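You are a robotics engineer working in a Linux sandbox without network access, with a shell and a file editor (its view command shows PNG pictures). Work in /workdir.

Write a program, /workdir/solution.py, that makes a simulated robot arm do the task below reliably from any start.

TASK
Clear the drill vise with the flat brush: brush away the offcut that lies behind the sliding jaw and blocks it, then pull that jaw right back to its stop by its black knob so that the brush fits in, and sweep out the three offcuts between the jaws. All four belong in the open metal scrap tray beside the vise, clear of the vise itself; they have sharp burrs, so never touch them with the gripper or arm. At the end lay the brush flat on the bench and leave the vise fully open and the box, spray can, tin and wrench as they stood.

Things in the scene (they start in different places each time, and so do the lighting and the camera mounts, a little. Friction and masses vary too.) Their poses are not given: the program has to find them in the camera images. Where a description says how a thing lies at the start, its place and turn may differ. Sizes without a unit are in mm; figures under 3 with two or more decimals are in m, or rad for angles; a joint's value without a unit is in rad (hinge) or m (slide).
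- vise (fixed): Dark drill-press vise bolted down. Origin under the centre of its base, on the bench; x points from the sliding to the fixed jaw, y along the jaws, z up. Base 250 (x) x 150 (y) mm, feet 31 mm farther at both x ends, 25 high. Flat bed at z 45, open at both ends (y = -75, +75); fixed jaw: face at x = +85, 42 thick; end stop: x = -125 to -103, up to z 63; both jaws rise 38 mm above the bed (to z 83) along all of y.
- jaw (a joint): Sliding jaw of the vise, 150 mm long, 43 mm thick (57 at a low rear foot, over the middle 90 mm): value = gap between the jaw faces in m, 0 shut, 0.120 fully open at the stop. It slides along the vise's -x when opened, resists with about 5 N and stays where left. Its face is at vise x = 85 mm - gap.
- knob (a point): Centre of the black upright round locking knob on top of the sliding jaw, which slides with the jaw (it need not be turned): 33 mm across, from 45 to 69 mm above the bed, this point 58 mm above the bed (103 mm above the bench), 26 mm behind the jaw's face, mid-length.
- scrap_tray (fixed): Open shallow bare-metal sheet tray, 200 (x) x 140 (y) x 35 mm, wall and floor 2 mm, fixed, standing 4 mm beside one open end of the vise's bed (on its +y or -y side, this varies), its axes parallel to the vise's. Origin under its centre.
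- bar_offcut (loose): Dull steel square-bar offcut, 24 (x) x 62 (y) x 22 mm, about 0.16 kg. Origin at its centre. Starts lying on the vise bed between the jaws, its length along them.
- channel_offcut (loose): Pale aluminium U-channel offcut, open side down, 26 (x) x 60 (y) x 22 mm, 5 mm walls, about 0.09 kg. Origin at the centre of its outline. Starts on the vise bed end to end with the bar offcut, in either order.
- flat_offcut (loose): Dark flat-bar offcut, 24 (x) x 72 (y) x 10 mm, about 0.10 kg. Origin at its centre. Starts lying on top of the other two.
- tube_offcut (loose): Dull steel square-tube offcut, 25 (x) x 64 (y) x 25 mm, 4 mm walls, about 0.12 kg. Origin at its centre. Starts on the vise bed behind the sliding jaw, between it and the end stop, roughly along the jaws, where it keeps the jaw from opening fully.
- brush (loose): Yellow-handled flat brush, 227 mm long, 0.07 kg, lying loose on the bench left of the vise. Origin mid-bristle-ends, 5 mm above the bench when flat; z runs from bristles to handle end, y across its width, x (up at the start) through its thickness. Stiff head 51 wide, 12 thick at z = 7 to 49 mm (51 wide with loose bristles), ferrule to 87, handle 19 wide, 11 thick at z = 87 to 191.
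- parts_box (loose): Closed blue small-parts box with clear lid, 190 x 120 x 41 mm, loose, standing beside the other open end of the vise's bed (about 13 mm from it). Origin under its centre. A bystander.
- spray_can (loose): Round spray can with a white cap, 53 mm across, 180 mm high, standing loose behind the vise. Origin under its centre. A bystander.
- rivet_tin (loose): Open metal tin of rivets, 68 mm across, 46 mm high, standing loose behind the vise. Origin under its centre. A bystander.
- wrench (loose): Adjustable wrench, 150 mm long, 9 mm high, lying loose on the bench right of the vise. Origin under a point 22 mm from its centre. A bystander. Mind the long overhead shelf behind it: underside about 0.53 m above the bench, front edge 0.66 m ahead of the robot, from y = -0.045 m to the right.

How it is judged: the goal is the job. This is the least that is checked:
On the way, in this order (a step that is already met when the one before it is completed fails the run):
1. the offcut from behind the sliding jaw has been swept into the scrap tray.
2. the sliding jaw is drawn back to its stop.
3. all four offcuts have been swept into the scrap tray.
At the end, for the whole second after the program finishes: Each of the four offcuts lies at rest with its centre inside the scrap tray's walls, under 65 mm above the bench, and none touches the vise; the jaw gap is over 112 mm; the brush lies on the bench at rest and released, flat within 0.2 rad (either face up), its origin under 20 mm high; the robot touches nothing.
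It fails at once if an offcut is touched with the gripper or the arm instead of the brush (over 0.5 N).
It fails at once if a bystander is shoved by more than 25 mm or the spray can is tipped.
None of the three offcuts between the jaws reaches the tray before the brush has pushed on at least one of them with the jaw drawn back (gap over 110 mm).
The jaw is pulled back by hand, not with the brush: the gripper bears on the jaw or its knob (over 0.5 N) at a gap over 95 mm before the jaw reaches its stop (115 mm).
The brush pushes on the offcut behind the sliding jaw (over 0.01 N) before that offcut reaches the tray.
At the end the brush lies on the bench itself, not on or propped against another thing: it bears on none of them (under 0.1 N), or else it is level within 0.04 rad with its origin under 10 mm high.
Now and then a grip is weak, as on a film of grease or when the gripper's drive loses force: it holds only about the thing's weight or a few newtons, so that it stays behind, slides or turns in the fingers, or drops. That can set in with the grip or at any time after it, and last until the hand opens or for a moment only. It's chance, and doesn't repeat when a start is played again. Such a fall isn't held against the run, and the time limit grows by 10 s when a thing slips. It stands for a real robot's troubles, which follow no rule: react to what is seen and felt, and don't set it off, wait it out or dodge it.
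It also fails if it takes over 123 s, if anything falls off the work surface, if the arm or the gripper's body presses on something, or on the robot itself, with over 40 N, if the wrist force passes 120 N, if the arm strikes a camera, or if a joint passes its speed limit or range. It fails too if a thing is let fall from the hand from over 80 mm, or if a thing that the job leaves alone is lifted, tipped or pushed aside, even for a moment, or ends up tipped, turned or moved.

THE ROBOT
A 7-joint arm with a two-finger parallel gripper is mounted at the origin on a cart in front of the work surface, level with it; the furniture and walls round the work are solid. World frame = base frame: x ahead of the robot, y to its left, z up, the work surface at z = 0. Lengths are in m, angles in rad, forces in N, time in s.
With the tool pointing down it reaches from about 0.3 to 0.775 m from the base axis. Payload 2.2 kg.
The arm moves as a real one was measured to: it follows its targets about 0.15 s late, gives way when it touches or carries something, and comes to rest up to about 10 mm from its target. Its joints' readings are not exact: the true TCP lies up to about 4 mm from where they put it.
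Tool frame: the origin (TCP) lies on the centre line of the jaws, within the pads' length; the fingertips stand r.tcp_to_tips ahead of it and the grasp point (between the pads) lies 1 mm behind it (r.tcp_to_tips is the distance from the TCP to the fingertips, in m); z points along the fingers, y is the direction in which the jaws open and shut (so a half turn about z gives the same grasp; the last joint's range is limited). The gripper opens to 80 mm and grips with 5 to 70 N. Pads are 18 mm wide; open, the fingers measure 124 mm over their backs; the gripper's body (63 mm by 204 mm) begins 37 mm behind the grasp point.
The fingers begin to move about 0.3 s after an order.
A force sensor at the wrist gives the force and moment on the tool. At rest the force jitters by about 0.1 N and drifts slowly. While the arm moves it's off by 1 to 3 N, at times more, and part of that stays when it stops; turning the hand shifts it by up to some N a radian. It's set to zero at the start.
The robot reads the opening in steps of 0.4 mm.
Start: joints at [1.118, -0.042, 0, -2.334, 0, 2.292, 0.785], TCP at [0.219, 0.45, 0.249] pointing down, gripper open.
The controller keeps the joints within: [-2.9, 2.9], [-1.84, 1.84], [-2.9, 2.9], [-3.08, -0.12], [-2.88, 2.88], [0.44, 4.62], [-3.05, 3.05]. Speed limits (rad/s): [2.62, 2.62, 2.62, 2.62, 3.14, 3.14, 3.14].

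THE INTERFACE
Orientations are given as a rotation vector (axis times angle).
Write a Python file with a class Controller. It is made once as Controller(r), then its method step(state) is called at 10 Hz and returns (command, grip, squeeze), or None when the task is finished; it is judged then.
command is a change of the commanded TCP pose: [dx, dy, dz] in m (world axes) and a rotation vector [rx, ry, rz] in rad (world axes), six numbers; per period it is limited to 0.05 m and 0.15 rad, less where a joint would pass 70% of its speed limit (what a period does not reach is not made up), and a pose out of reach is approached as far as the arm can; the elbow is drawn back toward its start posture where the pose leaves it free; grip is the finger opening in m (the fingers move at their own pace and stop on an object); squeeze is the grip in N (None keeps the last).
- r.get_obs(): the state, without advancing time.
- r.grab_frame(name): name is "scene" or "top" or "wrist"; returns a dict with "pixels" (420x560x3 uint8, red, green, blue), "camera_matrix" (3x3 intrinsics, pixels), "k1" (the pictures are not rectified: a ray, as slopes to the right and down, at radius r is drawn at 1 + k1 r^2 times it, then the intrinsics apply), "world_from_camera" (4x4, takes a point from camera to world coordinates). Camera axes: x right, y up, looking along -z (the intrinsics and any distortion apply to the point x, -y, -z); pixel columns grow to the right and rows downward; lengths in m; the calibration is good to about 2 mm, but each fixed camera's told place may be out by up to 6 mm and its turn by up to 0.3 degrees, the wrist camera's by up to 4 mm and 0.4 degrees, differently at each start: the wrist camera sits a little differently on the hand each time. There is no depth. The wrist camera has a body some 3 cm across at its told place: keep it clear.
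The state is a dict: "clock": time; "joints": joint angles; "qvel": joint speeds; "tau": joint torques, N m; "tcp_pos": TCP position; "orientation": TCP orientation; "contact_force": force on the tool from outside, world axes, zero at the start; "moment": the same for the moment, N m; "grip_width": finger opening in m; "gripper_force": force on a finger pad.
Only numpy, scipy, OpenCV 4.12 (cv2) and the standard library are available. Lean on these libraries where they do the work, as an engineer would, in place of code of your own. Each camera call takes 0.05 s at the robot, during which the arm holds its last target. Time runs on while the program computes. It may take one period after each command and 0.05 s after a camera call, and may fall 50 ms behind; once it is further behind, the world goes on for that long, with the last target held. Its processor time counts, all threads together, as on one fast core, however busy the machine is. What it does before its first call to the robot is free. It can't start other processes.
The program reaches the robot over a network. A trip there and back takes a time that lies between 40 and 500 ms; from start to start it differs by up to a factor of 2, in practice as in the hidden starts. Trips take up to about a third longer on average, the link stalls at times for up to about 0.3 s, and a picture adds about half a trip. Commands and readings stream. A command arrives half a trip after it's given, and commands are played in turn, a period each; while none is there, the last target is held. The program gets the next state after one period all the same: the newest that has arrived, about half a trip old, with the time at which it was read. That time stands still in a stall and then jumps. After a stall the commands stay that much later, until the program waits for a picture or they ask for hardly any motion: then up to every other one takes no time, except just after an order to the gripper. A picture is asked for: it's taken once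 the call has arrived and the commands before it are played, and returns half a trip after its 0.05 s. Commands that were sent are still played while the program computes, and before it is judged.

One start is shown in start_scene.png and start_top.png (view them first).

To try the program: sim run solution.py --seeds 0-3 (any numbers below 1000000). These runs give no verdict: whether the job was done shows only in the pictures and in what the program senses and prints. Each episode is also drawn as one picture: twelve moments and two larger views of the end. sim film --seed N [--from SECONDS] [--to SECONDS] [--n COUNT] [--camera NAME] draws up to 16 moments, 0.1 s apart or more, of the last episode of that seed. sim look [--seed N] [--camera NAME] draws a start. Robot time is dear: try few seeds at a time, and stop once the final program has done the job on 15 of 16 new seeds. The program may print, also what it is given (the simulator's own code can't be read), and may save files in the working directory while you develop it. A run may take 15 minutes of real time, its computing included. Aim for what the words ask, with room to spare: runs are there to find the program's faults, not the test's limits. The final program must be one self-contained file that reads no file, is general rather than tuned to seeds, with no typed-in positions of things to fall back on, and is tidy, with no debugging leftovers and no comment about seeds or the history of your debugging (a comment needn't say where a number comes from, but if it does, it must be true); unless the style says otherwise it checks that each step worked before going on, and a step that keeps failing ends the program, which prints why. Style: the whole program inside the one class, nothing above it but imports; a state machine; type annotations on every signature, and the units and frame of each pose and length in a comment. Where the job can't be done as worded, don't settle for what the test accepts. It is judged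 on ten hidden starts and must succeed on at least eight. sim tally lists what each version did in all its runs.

```bash
cd /workdir; ls -la; sim --help; nproc; python3 -V
```

View /workdir/start_scene.png

View /workdir/start_top.png

```text
total 652
drwxr-xr-x  3 agent agent   4096 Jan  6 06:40 .
drwxr-xr-x 23 root  root    4096 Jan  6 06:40 ..
drwxr-xr-x  2 agent agent   4096 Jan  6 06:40 pics
-rw-r--r--  1 agent agent 315306 Jan  1  1970 start_scene.png
-rw-r--r--  1 agent agent 338444 Jan  1  1970 start_top.png
usage: sim [-h] {run,look,film,tally} ...

positional arguments:
  {run,look,film,tally}

options:
  -h, --help            show this help message and exit
4
Python 3.13.15
```

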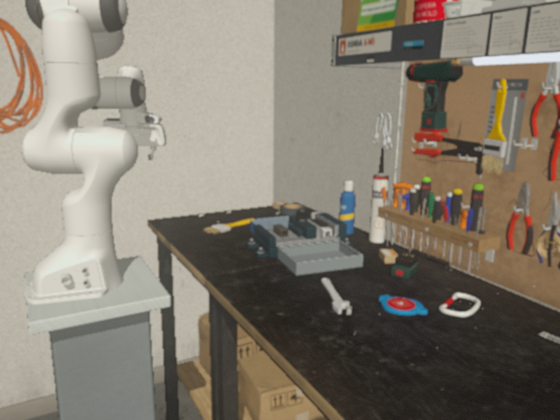

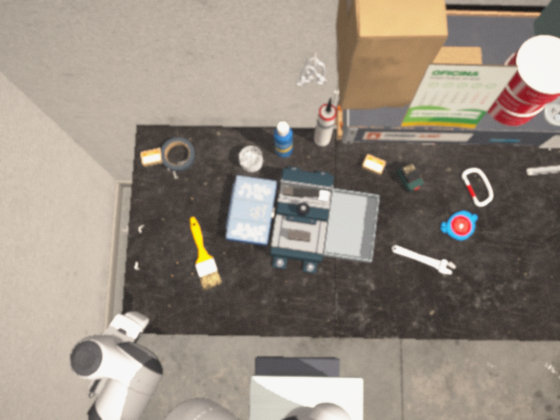

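```bash
cd /workdir; sim run --help; sim look --help; sim film --help; sim tally --help; ls pics; python3 -c "import numpy,scipy,cv2;print(numpy.__version__,scipy.__version__,cv2.__version__)"; pip list 2>/dev/null
```

```bash
cd /workdir; python3 -c "
import cv2
a=cv2.imread('start_top.png');cv2.imwrite('/tmp/a.png',cv2.resize(a[110:310,170:410],None,fx=5,fy=5,interpolation=cv2.INTER_CUBIC))
a=cv2.imread('start_scene.png');cv2.imwrite('/tmp/b.png',cv2.resize(a[160:310,190:410],None,fx=5,fy=5,interpolation=cv2.INTER_CUBIC))"
```

View /tmp/a.png

View /tmp/b.png

```text
usage: sim run [-h] [--seeds SEEDS] [--film] program

positional arguments:
  program

options:
  -h, --help     show this help message and exit
  --seeds SEEDS
  --film
usage: sim look [-h] [--seed SEED] [--camera CAMERA]

options:
  -h, --help       show this help message and exit
  --seed SEED
  --camera CAMERA
usage: sim film [-h] [--seed SEED] [--from START] [--to STOP] [--n N]
                [--camera CAMERA]

options:
  -h, --help       show this help message and exit
  --seed SEED
  --from START
  --to STOP
  --n N
  --camera CAMERA
usage: sim tally [-h] [program]

positional arguments:
  program

options:
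  -h, --help  show this help message and exit
2.3.5 1.16.1 4.12.0
```

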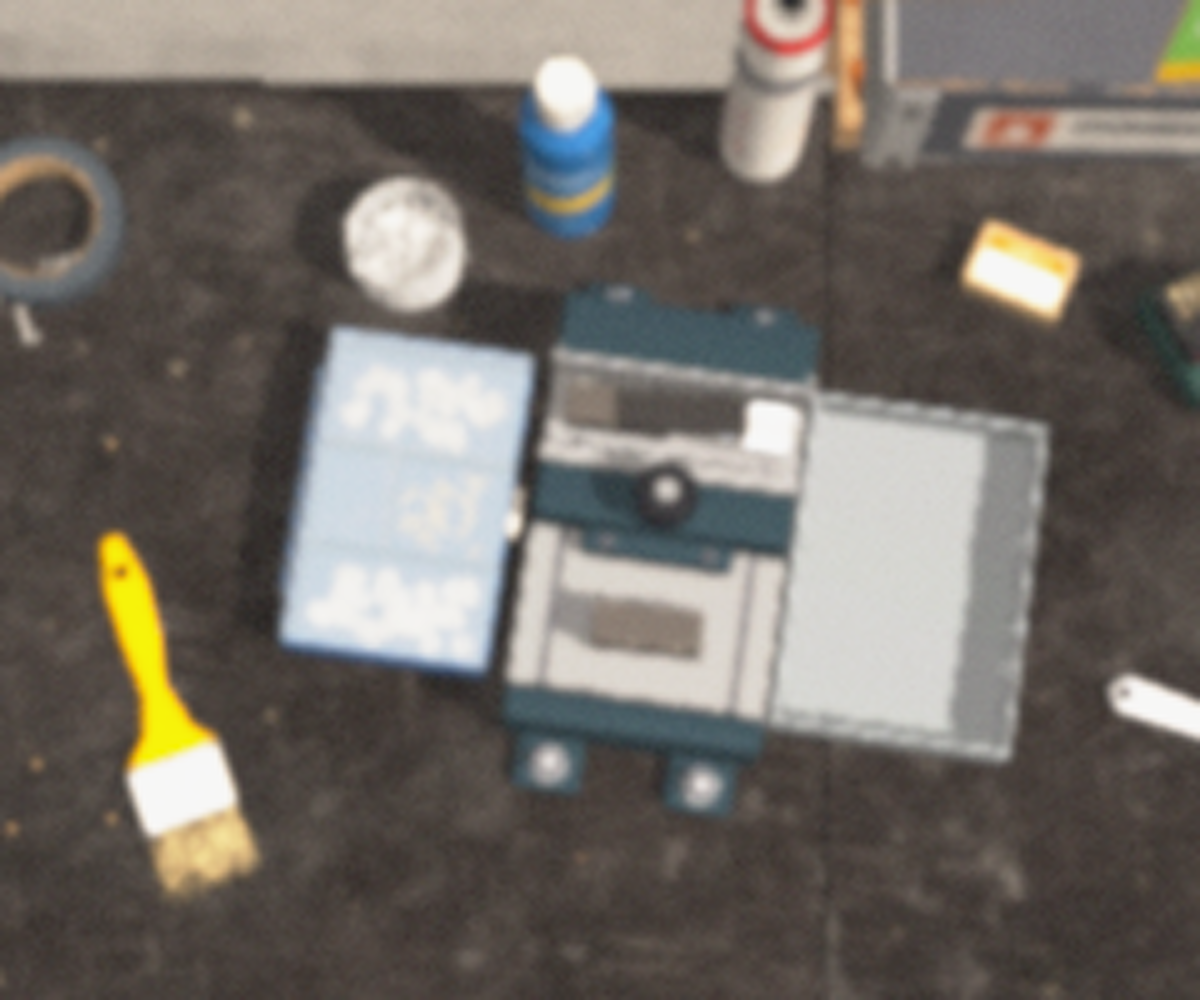

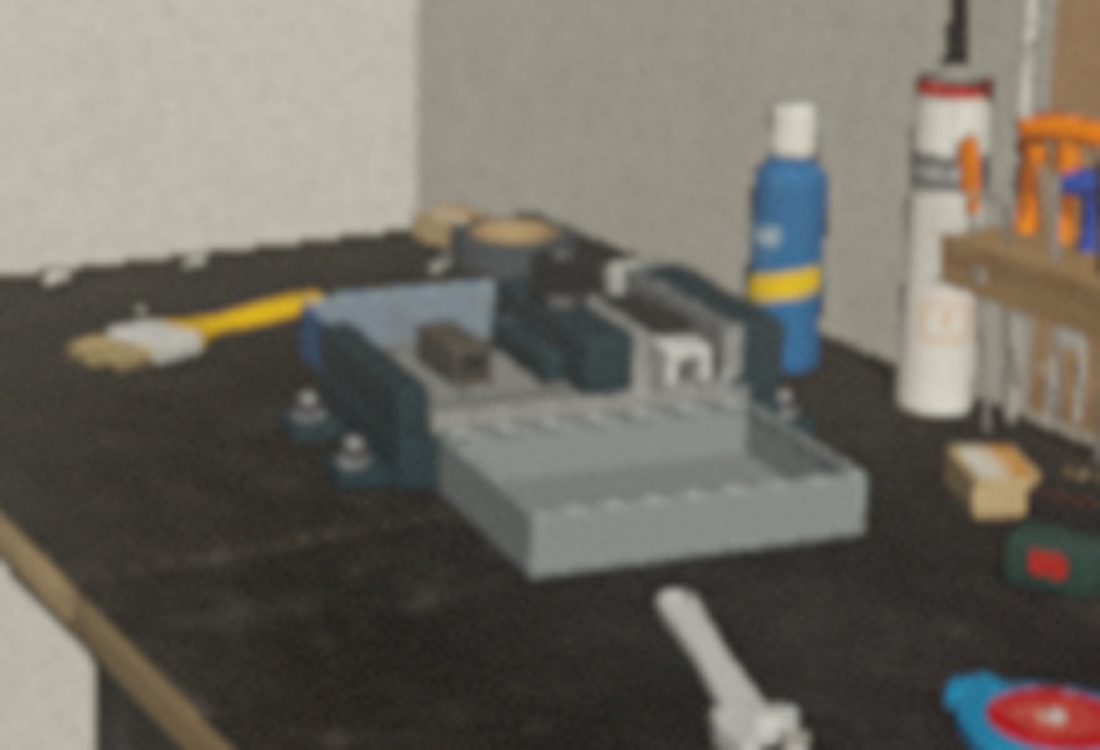

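```bash
cd /workdir; for s in 0 1 2 3 4 5 6 7 8 9 10 11; do sim look --seed $s --camera top; done; sim look --seed 0 --camera wrist; sim look --seed 0; ls pics
```

```text
picture: /workdir/pics/look_1.png
picture: /workdir/pics/look_2.png
picture: /workdir/pics/look_3.png
picture: /workdir/pics/look_4.png
picture: /workdir/pics/look_5.png
picture: /workdir/pics/look_6.png
picture: /workdir/pics/look_7.png
picture: /workdir/pics/look_8.png
picture: /workdir/pics/look_9.png
picture: /workdir/pics/look_10.png
picture: /workdir/pics/look_11.png
picture: /workdir/pics/look_12.png
picture: /workdir/pics/look_13.png
picture: /workdir/pics/look_14.png
look_1.png
look_10.png
look_11.png
look_12.png
look_13.png
look_14.png
look_2.png
look_3.png
look_4.png
look_5.png
look_6.png
look_7.png
look_8.png
look_9.png
```

```bash
cd /workdir; python3 -c "
import cv2,numpy as np
ims=[cv2.imread(f'pics/look_{i}.png') for i in range(1,13)]
print(ims[0].shape)
c=[cv2.resize(a[100:340,130:450],None,fx=1.6,fy=1.6,interpolation=cv2.INTER_CUBIC) for a in ims]
cv2.imwrite('/tmp/a.png',np.vstack([np.hstack(c[i:i+3]) for i in (0,3,6,9)]))"
```

View /tmp/a.png

View /workdir/pics/look_13.png

```text
(420, 560, 3)
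```

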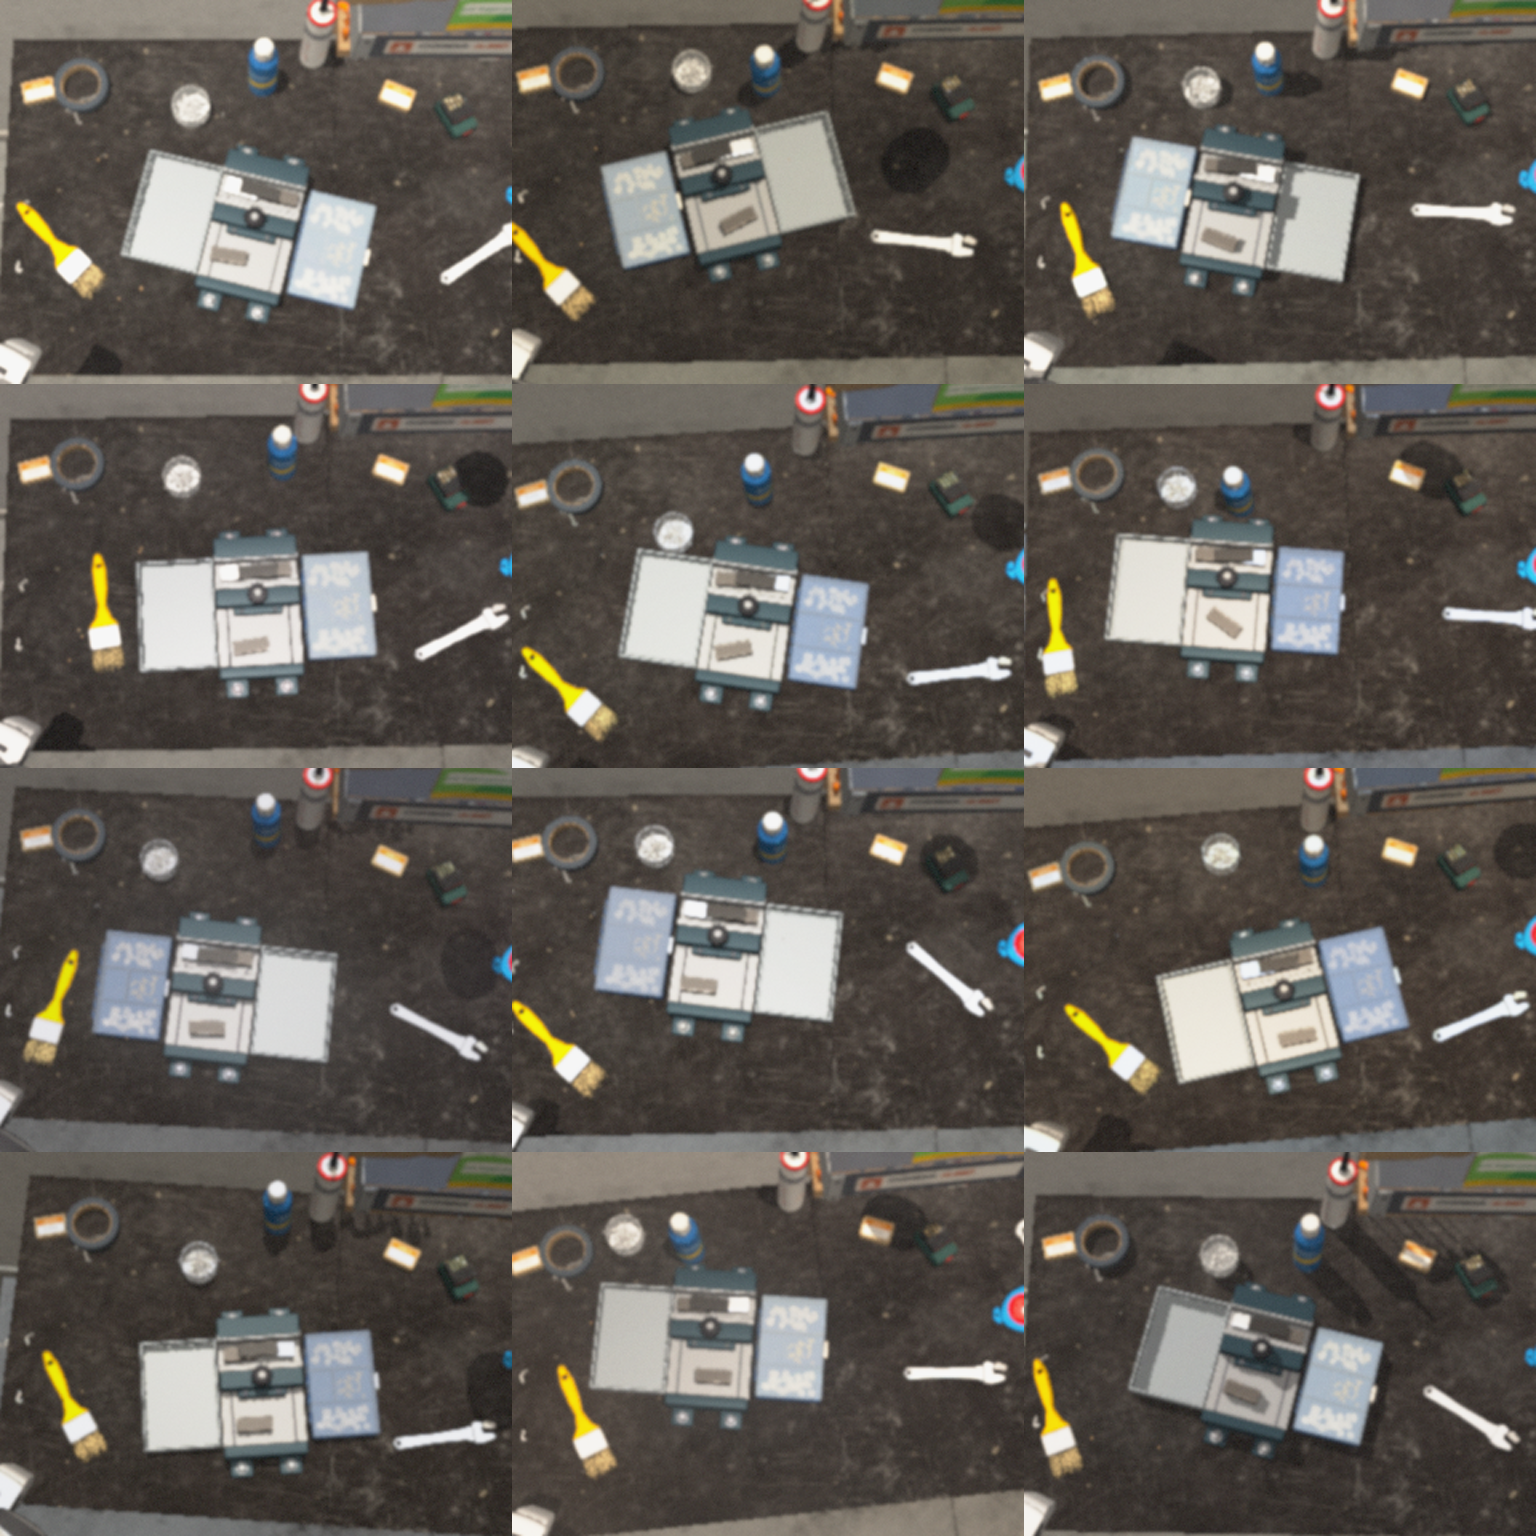

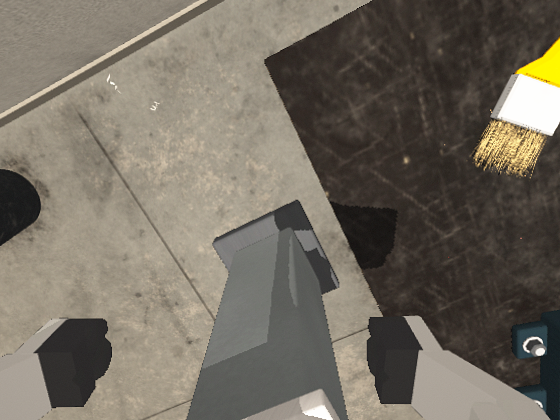

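```bash
mkdir -p /workdir/dev/data; cd /workdir; cat > dev/probe.py <<'E'
import numpy as np, pickle, time, os
from scipy.spatial.transform import Rotation as R
class Controller:
    def __init__(s, r):
        s.r=r; s.log=[]; s.fr=[]; s.g=s.run(); s.grip=0.08
        o=r.get_obs(); print(o, r.tcp_to_tips, [a for a in dir(r) if a[0]!='_'])
        s.p=np.array(o['tcp_pos']); s.R=R.from_rotvec(o['orientation'])
    def step(s, st):
        s.st=st
        try: c=next(s.g)
        except StopIteration:
            pickle.dump((s.log,s.fr),open('/workdir/dev/data/probe_%d.pk'%int(time.time()*10),'wb')); return None
        s.log.append((st,s.p.copy(),s.R.as_rotvec(),s.r.get_obs()['clock']))
        return c,s.grip,40
    def snap(s,n):
        t=s.r.get_obs()['clock']; f=s.r.grab_frame(n); print(n,t,s.r.get_obs()['clock'],list(f)); s.fr.append((n,f,s.r.get_obs()))
    def move(s,p,yaw,T,tilt=0,w=12):
        Rg=R.from_euler('z',yaw)*R.from_euler('y',tilt)*R.from_euler('x',np.pi); p0=s.p.copy(); R0=s.R; rv=(Rg*R0.inv()).as_rotvec(); n=int(T*10); a0=0
        for i in range(1,n+1):
            u=i/n; a=u*u*(3-2*u); d=(a-a0); a0=a
            s.p=s.p+d*(np.array(p)-p0); s.R=R.from_rotvec(d*rv)*s.R
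            yield np.r_[d*(np.array(p)-p0),d*rv]
        for i in range(w): yield np.zeros(6)
        print('err',np.round((s.st['tcp_pos']-s.p)*1e3,1),np.round((R.from_rotvec(s.st['orientation'])*s.R.inv()).as_rotvec(),3),np.round(s.st['contact_force'],2),np.round(s.st['joints'],2))
    def run(s):
        s.snap('top'); s.snap('scene'); s.snap('wrist')
        yield from s.move([0.45,0.12,0.30],0,2); s.snap('wrist')
        yield from s.move([0.47,0.12,0.22],0,1); s.snap('wrist')
        yield from s.move([0.475,0.12,0.22],0,.5)
        yield from s.move([0.475,0.125,0.22],0,.5)
        yield from s.move([0.475,0.125,0.215],0,.5)
        yield from s.move([0.5,0.1,0.25],1.57,2); s.snap('wrist')
        yield from s.move([0.5,0.1,0.25],1.57,2,tilt=0.9); s.snap('wrist');s.snap('scene');s.snap('top')
        yield from s.move([0.46,0.42,0.18],3.4,3); s.snap('wrist')
        yield from s.move([0.46,0.42,0.10],3.4,1,tilt=-0.4); s.snap('wrist');s.snap('scene')
E
sim run dev/probe.py --seeds 0-1
```

```text
seed 0: ran (30.2 s)
  peaks (forces smoothed over 0.04 s; joint_speed as a share of its limit): {'wrist_N': 1.24, 'joint_speed': 0.38}
  printed:
    {'clock': 0.0, 'joints': array([ 1.11789076e+00, -4.26064435e-02,  1.17292268e-04, -2.33725390e+00,
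            3.03594549e-07,  2.29222460e+00,  7.85416896e-01]), 'qvel': array([-0.00322523, -0.00114035, -0.00269253, -0.00030702,  0.00131982,
            0.00471264,  0.00036375]), 'tau': array([-3.67339122e-03, -2.69889615e+01, -3.90335901e-02,  2.13456432e+01,
            4.73109055e-01,  2.45956279e+00,  4.08316433e-02]), 'tcp_pos': array([0.21821595, 0.44854282, 0.24831499]), 'orientation': array([ 2.66231379,  1.66540743, -0.00322119]), 'contact_force': array([0., 0., 0.]), 'moment': array([-0.00160423, -0.00103768, -0.00241302]), 'gripper_force': 0.0, 'grip_width': 0.080514} 0.008 ['Unreachable', 'get_obs', 'grab_frame', 'tcp_to_tips']
    top 0.0 0.2667 ['pixels', 'camera_matrix', 'k1', 'world_from_camera']
    scene 0.2667 0.675 ['pixels', 'camera_matrix', 'k1', 'world_from_camera']
    wrist 0.675 1.125 ['pixels', 'camera_matrix', 'k1', 'world_from_camera']
    err [-1.2 -0.1 -0.8] [ 0.002 -0.021  0.013] [ 1.64 -1.47 -0.  ] [ 0.49 -0.23 -0.22 -2.4  -0.07  2.2   1.09]
    wrist 4.3333 4.775 ['pixels', 'camera_matrix', 'k1', 'world_from_camera']
    err [-3.8 -1.4  0. ] [-0.021  0.013 -0.009] [ 1.76 -1.51  0.09] [ 0.37 -0.04 -0.12 -2.41 -0.03  2.36  1.07]
    wrist 6.9833 7.4167 ['pixels', 'camera_matrix', 'k1', 'world_from_camera']
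    err [-6.2 -2.   1.5] [-0.019  0.008 -0.009] [ 1.74 -1.42  0.29] [ 0.32 -0.04 -0.07 -2.41 -0.03  2.36  1.06]
    err [-6.  -2.2  1.5] [-0.018  0.008 -0.001] [ 1.7  -1.75 -0.06] [ 0.31 -0.03 -0.05 -2.4  -0.02  2.36  1.06]
    err [-5.5 -2.1  1.3] [-0.02   0.011 -0.002] [ 2.06 -1.62 -0.26] [ 0.29 -0.02 -0.03 -2.4  -0.02  2.37  1.06]
    err [ 0.4  0.4 -1.9] [-0.01 -0.02 -0.01] [-1.25 -0.1  -0.16] [ 0.24 -0.02 -0.04 -2.31 -0.02  2.31 -0.56]
    wrist 15.6917 16.1833 ['pixels', 'camera_matrix', 'k1', 'world_from_camera']
    err [-2.5  0.9 -1.7] [0.036 0.002 0.005] [-1.35 -0.91 -1.87] [ 0.49  0.21 -0.02 -2.08 -0.76  1.75  0.03]
    wrist 19.375 19.8917 ['pixels', 'camera_matrix', 'k1', 'world_from_camera']
    scene 19.8917 20.2333 ['pixels', 'camera_matrix', 'k1', 'world_from_camera']
    top 20.2333 20.6917 ['pixels', 'camera_matrix', 'k1', 'world_from_camera']
    err [-1.7 -4.   1. ] [-0.006 -0.006 -0.011] [-2.52 -3.44 -0.02] [ 0.59  0.39  0.16 -1.94 -0.09  2.32 -1.8 ]
    wrist 24.8667 25.475 ['pixels', 'camera_matrix', 'k1', 'world_from_camera']
    err [ 0.2 -1.7  0.4] [-0.006 -0.025 -0.008] [-2.44 -3.03  0.71] [ 0.6   0.71  0.11 -1.59  0.08  1.95 -1.95]
    wrist 27.675 28.1667 ['pixels', 'camera_matrix', 'k1', 'world_from_camera']
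    scene 28.1667 28.7917 ['pixels', 'camera_matrix', 'k1', 'world_from_camera']
seed 1: ran (29.7 s, 0.05 s of it while the program computed)
  peaks (forces smoothed over 0.04 s; joint_speed as a share of its limit): {'wrist_N': 0.97, 'joint_speed': 0.38}
  printed:
    {'clock': 0.0, 'joints': array([ 1.11790161e+00, -4.25964933e-02,  1.02150757e-04, -2.33726471e+00,
            3.37065694e-06,  2.29225332e+00,  7.85395436e-01]), 'qvel': array([-2.75274438e-03,  5.95937243e-05,  3.47197944e-03,  2.48818934e-03,
            1.72540265e-03,  2.26006506e-03,  1.28943968e-03]), 'tau': array([-3.13989424e-03, -2.69849917e+01, -3.71251989e-02,  2.13503687e+01,
            4.76645235e-01,  2.46108744e+00,  4.07694881e-02]), 'tcp_pos': array([0.21821792, 0.44854282, 0.24830789]), 'orientation': array([ 2.66230689,  1.66543119, -0.00321308]), 'contact_force': array([0., 0., 0.]), 'moment': array([ 0.00238119, -0.00544806,  0.00161186]), 'gripper_force': 0.0, 'grip_width': 0.080514} 0.008 ['Unreachable', 'get_obs', 'grab_frame', 'tcp_to_tips']
    top 0.0 0.275 ['pixels', 'camera_matrix', 'k1', 'world_from_camera']
    scene 0.275 0.7 ['pixels', 'camera_matrix', 'k1', 'world_from_camera']
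    wrist 0.7 1.0917 ['pixels', 'camera_matrix', 'k1', 'world_from_camera']
    err [-1.2 -0.2 -0.8] [ 0.002 -0.021  0.013] [-1.49 -0.09 -0.07] [ 0.49 -0.23 -0.22 -2.4  -0.07  2.2   1.09]
    wrist 4.3167 4.7583 ['pixels', 'camera_matrix', 'k1', 'world_from_camera']
    err [-3.9 -1.5 -0.3] [-0.021  0.013 -0.009] [-1.66  0.16 -0.01] [ 0.37 -0.04 -0.12 -2.41 -0.03  2.36  1.07]
    wrist 6.9417 7.375 ['pixels', 'camera_matrix', 'k1', 'world_from_camera']
    err [-6.1 -2.   1.5] [-0.019  0.008 -0.009] [-1.9  -0.13  0.12] [ 0.32 -0.04 -0.07 -2.41 -0.03  2.36  1.06]
    err [-6.  -2.2  1.5] [-0.018  0.008 -0.001] [-1.57  0.15 -0.15] [ 0.3  -0.03 -0.04 -2.4  -0.02  2.36  1.06]
    err [-5.5 -2.1  1.3] [-0.02   0.011 -0.002] [-1.5  -0.14  0.12] [ 0.29 -0.02 -0.03 -2.4  -0.02  2.37  1.06]
    err [ 0.4  0.3 -1.9] [-0.01 -0.02 -0.01] [ 0.66  0.52 -0.19] [ 0.24 -0.02 -0.04 -2.32 -0.02  2.31 -0.56]
    wrist 15.6917 16.1 ['pixels', 'camera_matrix', 'k1', 'world_from_camera']
    err [-2.5  0.9 -1.7] [0.036 0.002 0.005] [0.71 1.54 0.03] [ 0.49  0.21 -0.02 -2.08 -0.76  1.75  0.03]
    wrist 19.275 19.7167 ['pixels', 'camera_matrix', 'k1', 'world_from_camera']
    scene 19.7167 20.1333 ['pixels', 'camera_matrix', 'k1', 'world_from_camera']
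    top 20.1333 20.5 ['pixels', 'camera_matrix', 'k1', 'world_from_camera']
    err [-1.8 -3.8  0.9] [-0.006 -0.005 -0.011] [-0.56  2.9   0.08] [ 0.6   0.39  0.15 -1.94 -0.09  2.32 -1.81]
    wrist 24.6667 25.1 ['pixels', 'camera_matrix', 'k1', 'world_from_camera']
    err [ 0.2 -1.7  0.3] [-0.006 -0.024 -0.008] [-0.06  2.78 -0.21] [ 0.6   0.71  0.11 -1.59  0.08  1.95 -1.95]
    wrist 27.3167 27.8083 ['pixels', 'camera_matrix', 'k1', 'world_from_camera']
    scene 27.8083 28.2417 ['pixels', 'camera_matrix', 'k1', 'world_from_camera']
seed 0 drawn, picture: /workdir/pics/film_2_0.png
seed 1 drawn, picture: /workdir/pics/film_2_1.png
2 run
```

```bash
cd /workdir; cat > dev/v.py <<'E'
import pickle,glob,numpy as np,cv2
from scipy.spatial.transform import Rotation as R
np.set_printoptions(precision=4,suppress=True,linewidth=150)
for k,fn in enumerate(sorted(glob.glob('dev/data/probe*'))):
    log,fr=pickle.load(open(fn,'rb'))
    for n,f,o in fr:
        if n!='wrist': print(n,f['camera_matrix'].ravel(),f['k1'],f['world_from_camera'][:3,3])
        else:
            T=np.eye(4);T[:3,:3]=R.from_rotvec(o['orientation']).as_matrix();T[:3,3]=o['tcp_pos']
            print(n,f['camera_matrix'].ravel(),f['k1'],(np.linalg.inv(T)@f['world_from_camera'])[:3].ravel())
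    ims=[f['pixels'][...,::-1] for n,f,o in fr[3:]]
    cv2.imwrite(f'/tmp/p{k}.png',np.vstack([np.hstack(ims[i:i+3]) for i in (0,3,6)]))
    if k==0:
        for st,p,rv,c in log[:55]: print(round(st['clock'],3),round(c,3),p,st['tcp_pos'],st['contact_force'])
E
python3 dev/v.py
```

View /tmp/p0.png

View /tmp/p1.png

```text
top [546.6196   0.     280.2435   0.     546.6196 214.8033   0.       0.       1.    ] -0.025404347075531155 [0.2718 0.0875 1.5988]
scene [484.7115   0.     279.2106   0.     484.7115 212.9514   0.       0.       1.    ] 0.033981389644926654 [-0.1175 -1.1997  0.4819]
wrist [346.0351   0.     281.8548   0.     346.0351 214.1089   0.       0.       1.    ] 0.01956187978830917 [-0.0005  0.9487  0.3163  0.0675  1.     -0.0003  0.0024  0.0161  0.0024  0.3163 -0.9487 -0.0862]
wrist [346.0351   0.     281.8548   0.     346.0351 214.1089   0.       0.       1.    ] 0.01956187978830917 [ 0.0005  0.9485  0.3166  0.0675  1.     -0.0017  0.0035  0.016   0.0039  0.3166 -0.9485 -0.0861]
wrist [346.0351   0.     281.8548   0.     346.0351 214.1089   0.       0.       1.    ] 0.01956187978830917 [-0.0005  0.9487  0.3163  0.0675  1.     -0.0003  0.0024  0.0161  0.0024  0.3163 -0.9486 -0.0861]
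wrist [346.0351   0.     281.8548   0.     346.0351 214.1089   0.       0.       1.    ] 0.01956187978830917 [-0.0004  0.9487  0.3163  0.0676  1.     -0.0004  0.0024  0.0161  0.0024  0.3163 -0.9486 -0.0862]
wrist [346.0351   0.     281.8548   0.     346.0351 214.1089   0.       0.       1.    ] 0.01956187978830917 [-0.0002  0.9491  0.315   0.0675  1.     -0.0007  0.0027  0.0161  0.0028  0.315  -0.9491 -0.0862]
scene [484.7115   0.     279.2106   0.     484.7115 212.9514   0.       0.       1.    ] 0.033981389644926654 [-0.1175 -1.1997  0.4819]
top [546.6196   0.     280.2435   0.     546.6196 214.8033   0.       0.       1.    ] -0.025404347075531155 [0.2718 0.0875 1.5988]
wrist [346.0351   0.     281.8548   0.     346.0351 214.1089   0.       0.       1.    ] 0.01956187978830917 [-0.0005  0.9486  0.3164  0.0676  1.     -0.0003  0.0023  0.0161  0.0023  0.3164 -0.9486 -0.0862]
wrist [346.0351   0.     281.8548   0.     346.0351 214.1089   0.       0.       1.    ] 0.01956187978830917 [-0.0006  0.9486  0.3166  0.0675  1.     -0.0003  0.003   0.016   0.0029  0.3166 -0.9486 -0.0861]
scene [484.7115   0.     279.2106   0.     484.7115 212.9514   0.       0.       1.    ] 0.033981389644926654 [-0.1175 -1.1997  0.4819]
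0.0 1.092 [0.2199 0.4462 0.2487] [0.2182 0.4485 0.2483] [0. 0. 0.]
1.233 1.233 [0.2247 0.4393 0.2498] [0.2182 0.4485 0.2483] [-0.2214 -0.0716 -0.1418]
1.317 1.317 [0.2323 0.4286 0.2514] [0.2182 0.4485 0.2483] [-0.0452 -0.1027 -0.0107]
1.433 1.433 [0.2423 0.4144 0.2537] [0.2182 0.4485 0.2483] [ 0.306   0.0973 -0.17  ]
1.533 1.533 [0.2544 0.3972 0.2564] [0.2185 0.4484 0.2483] [-0.4283  0.2966  0.2082]
1.608 1.608 [0.2683 0.3776 0.2595] [0.2199 0.4474 0.248 ] [-1.1959  1.6009 -0.627 ]
1.717 1.717 [0.2835 0.356  0.2629] [0.226  0.4427 0.2468] [-1.3187  0.4219 -0.3587]
1.8 1.8 [0.2998 0.3329 0.2665] [0.2341 0.4355 0.2462] [-1.4434  1.8247  1.2537]
1.925 1.925 [0.3168 0.3088 0.2703] [0.2496 0.4191 0.2479] [0.7926 0.1903 0.2554]
2.008 2.008 [0.3341 0.2843 0.2742] [0.2609 0.4051 0.2504] [-0.1123  0.1155 -0.8924]
2.125 2.125 [0.3514 0.2597 0.278 ] [0.2775 0.3817 0.2549] [-1.1191  2.3965  0.0896]
2.233 2.233 [0.3684 0.2356 0.2818] [0.2945 0.3571 0.2593] [ 2.4998  0.9676 -1.05  ]
2.325 2.325 [0.3847 0.2126 0.2854] [0.3097 0.3349 0.2631] [0.2974 0.1395 1.0001]
2.392 2.392 [0.3999 0.191  0.2888] [0.3211 0.3183 0.2658] [0.1271 0.6169 1.4786]
2.525 2.525 [0.4138 0.1713 0.2919] [0.3439 0.2845 0.2712] [-1.4719  1.4525  1.8933]
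2.633 2.633 [0.4259 0.1542 0.2946] [0.3622 0.2572 0.2756] [ 0.08   -0.0132  1.244 ]
2.717 2.717 [0.4359 0.14   0.2969] [0.3753 0.2365 0.2784] [-0.1986 -2.164   1.3934]
2.833 2.833 [0.4435 0.1292 0.2986] [0.3922 0.2087 0.2816] [-0.4766 -0.924   0.6298]
2.933 2.933 [0.4483 0.1224 0.2996] [0.4057 0.1872 0.2854] [-1.8227 -0.4892  1.1614]
3.033 3.033 [0.45 0.12 0.3 ] [0.4175 0.1679 0.29  ] [-0.3919 -1.1727 -0.2694]
3.125 3.125 [0.45 0.12 0.3 ] [0.4264 0.1525 0.2943] [-1.2336 -1.6252  1.2018]
3.208 3.208 [0.45 0.12 0.3 ] [0.4333 0.1407 0.2973] [-0.0014 -1.1397 -2.1833]
3.325 3.325 [0.45 0.12 0.3 ] [0.4412 0.1286 0.2994] [-1.7583 -0.1923 -0.4524]
3.433 3.433 [0.45 0.12 0.3 ] [0.446  0.1224 0.2995] [-1.0895 -0.7552  0.51  ]
3.533 3.533 [0.45 0.12 0.3 ] [0.4481 0.1206 0.2989] [-2.3522 -0.3062 -0.2156]
3.617 3.617 [0.45 0.12 0.3 ] [0.4487 0.1206 0.2986] [-1.1982 -0.0342 -0.5262]
3.717 3.717 [0.45 0.12 0.3 ] [0.4486 0.1212 0.2985] [-1.6484 -0.0659 -0.1614]
3.817 3.817 [0.45 0.12 0.3 ] [0.4485 0.1212 0.2988] [-1.1133 -0.0019 -0.4329]
3.917 3.917 [0.45 0.12 0.3 ] [0.4486 0.1208 0.299 ] [-1.961   0.3204 -0.3026]
4.033 4.033 [0.45 0.12 0.3 ] [0.4487 0.1204 0.2992] [-1.6783 -0.1624 -0.1432]
4.117 4.117 [0.45 0.12 0.3 ] [0.4487 0.1202 0.2993] [-1.6006  0.0643  0.1529]
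4.225 4.225 [0.45 0.12 0.3 ] [0.4487 0.12   0.2993] [-1.5708 -0.0651 -0.3623]
4.317 4.758 [0.4506 0.12   0.2978] [0.4488 0.1198 0.2992] [-1.4853 -0.0863 -0.0681]
4.85 4.85 [0.4521 0.12   0.2917] [0.449  0.1191 0.2992] [-1.5009  0.1133 -0.1749]
4.942 4.942 [0.4543 0.12   0.2827] [0.449  0.1191 0.2992] [-1.3321  0.177   0.0002]
5.025 5.025 [0.457  0.12   0.2718] [0.449  0.1191 0.2992] [-1.8315 -0.0235  0.0087]
5.142 5.142 [0.46 0.12 0.26] [0.449  0.119  0.2989] [-1.5677 -0.3127  0.4162]
5.242 5.242 [0.463  0.12   0.2482] [0.4488 0.1189 0.297 ] [-1.7098  0.6396 -0.0888]
5.342 5.342 [0.4657 0.12   0.2373] [0.4485 0.1184 0.2919] [-2.2412 -0.6482  0.4904]
5.45 5.45 [0.4679 0.12   0.2283] [0.4492 0.118  0.2827] [-1.393  -0.0993 -0.079 ]
5.558 5.558 [0.4694 0.12   0.2222] [0.4519 0.1181 0.2724] [-0.0815 -0.241   0.6622]
5.65 5.65 [0.47 0.12 0.22] [0.4545 0.1183 0.2635] [-0.798   0.0803 -0.6192]
5.75 5.75 [0.47 0.12 0.22] [0.4571 0.1184 0.2528] [-1.4901  1.8424 -0.4559]
5.842 5.842 [0.47 0.12 0.22] [0.4595 0.1183 0.2424] [-1.1941 -0.0319 -0.0105]
5.933 5.933 [0.47 0.12 0.22] [0.4619 0.1182 0.233 ] [-1.5314 -0.1032 -0.6204]
6.025 6.025 [0.47 0.12 0.22] [0.4639 0.1182 0.2255] [-1.4012 -0.1674 -0.5205]
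6.158 6.158 [0.47 0.12 0.22] [0.4655 0.1184 0.2199] [-1.0392  0.0792 -0.7287]
6.25 6.25 [0.47 0.12 0.22] [0.4659 0.1185 0.2195] [-1.7076  0.3262  0.5821]
6.3 6.3 [0.47 0.12 0.22] [0.466  0.1185 0.2196] [-1.6521 -0.1261  0.0565]
6.433 6.433 [0.47 0.12 0.22] [0.4661 0.1186 0.2196] [-1.5044  0.3913  0.2769]
6.542 6.542 [0.47 0.12 0.22] [0.4661 0.1186 0.2196] [-2.0472  0.0259  0.0448]
6.642 6.642 [0.47 0.12 0.22] [0.4661 0.1185 0.2196] [-1.9088 -0.0212  0.0907]
6.758 6.758 [0.47 0.12 0.22] [0.4661 0.1185 0.2197] [-1.8581  0.163   0.1937]
6.825 6.825 [0.47 0.12 0.22] [0.4661 0.1185 0.2197] [-1.8529  0.0093  0.3813]
6.942 7.375 [0.4705 0.12   0.22  ] [0.4661 0.1185 0.2197] [-1.6579  0.1643 -0.0116]
top [546.6196   0.     280.2435   0.     546.6196 214.8033   0.       0.       1.    ] -0.025404347075531155 [0.2721 0.0982 1.6033]
scene [484.7115   0.     279.2106   0.     484.7115 212.9514   0.       0.       1.    ] 0.033981389644926654 [-0.1337 -1.2181  0.4793]
wrist [346.0351   0.     281.8548   0.     346.0351 214.1089   0.       0.       1.    ] 0.01956187978830917 [-0.0005  0.9487  0.3163  0.0675  1.     -0.0003  0.0024  0.0161  0.0024  0.3163 -0.9487 -0.0862]
wrist [346.0351   0.     281.8548   0.     346.0351 214.1089   0.       0.       1.    ] 0.01956187978830917 [ 0.0004  0.9485  0.3167  0.0675  1.     -0.0016  0.0035  0.016   0.0038  0.3167 -0.9485 -0.0861]
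wrist [346.0351   0.     281.8548   0.     346.0351 214.1089   0.       0.       1.    ] 0.01956187978830917 [-0.0004  0.9486  0.3164  0.0675  1.     -0.0003  0.0024  0.0161  0.0024  0.3164 -0.9486 -0.0861]
wrist [346.0351   0.     281.8548   0.     346.0351 214.1089   0.       0.       1.    ] 0.01956187978830917 [-0.0004  0.9487  0.3163  0.0676  1.     -0.0004  0.0024  0.0161  0.0024  0.3163 -0.9487 -0.0862]
wrist [346.0351   0.     281.8548   0.     346.0351 214.1089   0.       0.       1.    ] 0.01956187978830917 [-0.0001  0.9492  0.3147  0.0675  1.     -0.0008  0.0028  0.0161  0.0029  0.3147 -0.9492 -0.0862]
scene [484.7115   0.     279.2106   0.     484.7115 212.9514   0.       0.       1.    ] 0.033981389644926654 [-0.1337 -1.2181  0.4793]
top [546.6196   0.     280.2435   0.     546.6196 214.8033   0.       0.       1.    ] -0.025404347075531155 [0.2721 0.0982 1.6033]
wrist [346.0351   0.     281.8548   0.     346.0351 214.1089   0.       0.       1.    ] 0.01956187978830917 [-0.0005  0.9486  0.3164  0.0676  1.     -0.0002  0.0023  0.0161  0.0023  0.3164 -0.9486 -0.0862]
wrist [346.0351   0.     281.8548   0.     346.0351 214.1089   0.       0.       1.    ] 0.01956187978830917 [-0.0006  0.9486  0.3166  0.0675  1.     -0.0004  0.0029  0.016   0.0029  0.3166 -0.9486 -0.0861]
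scene [484.7115   0.     279.2106   0.     484.7115 212.9514   0.       0.       1.    ] 0.033981389644926654 [-0.1337 -1.2181  0.4793]
```

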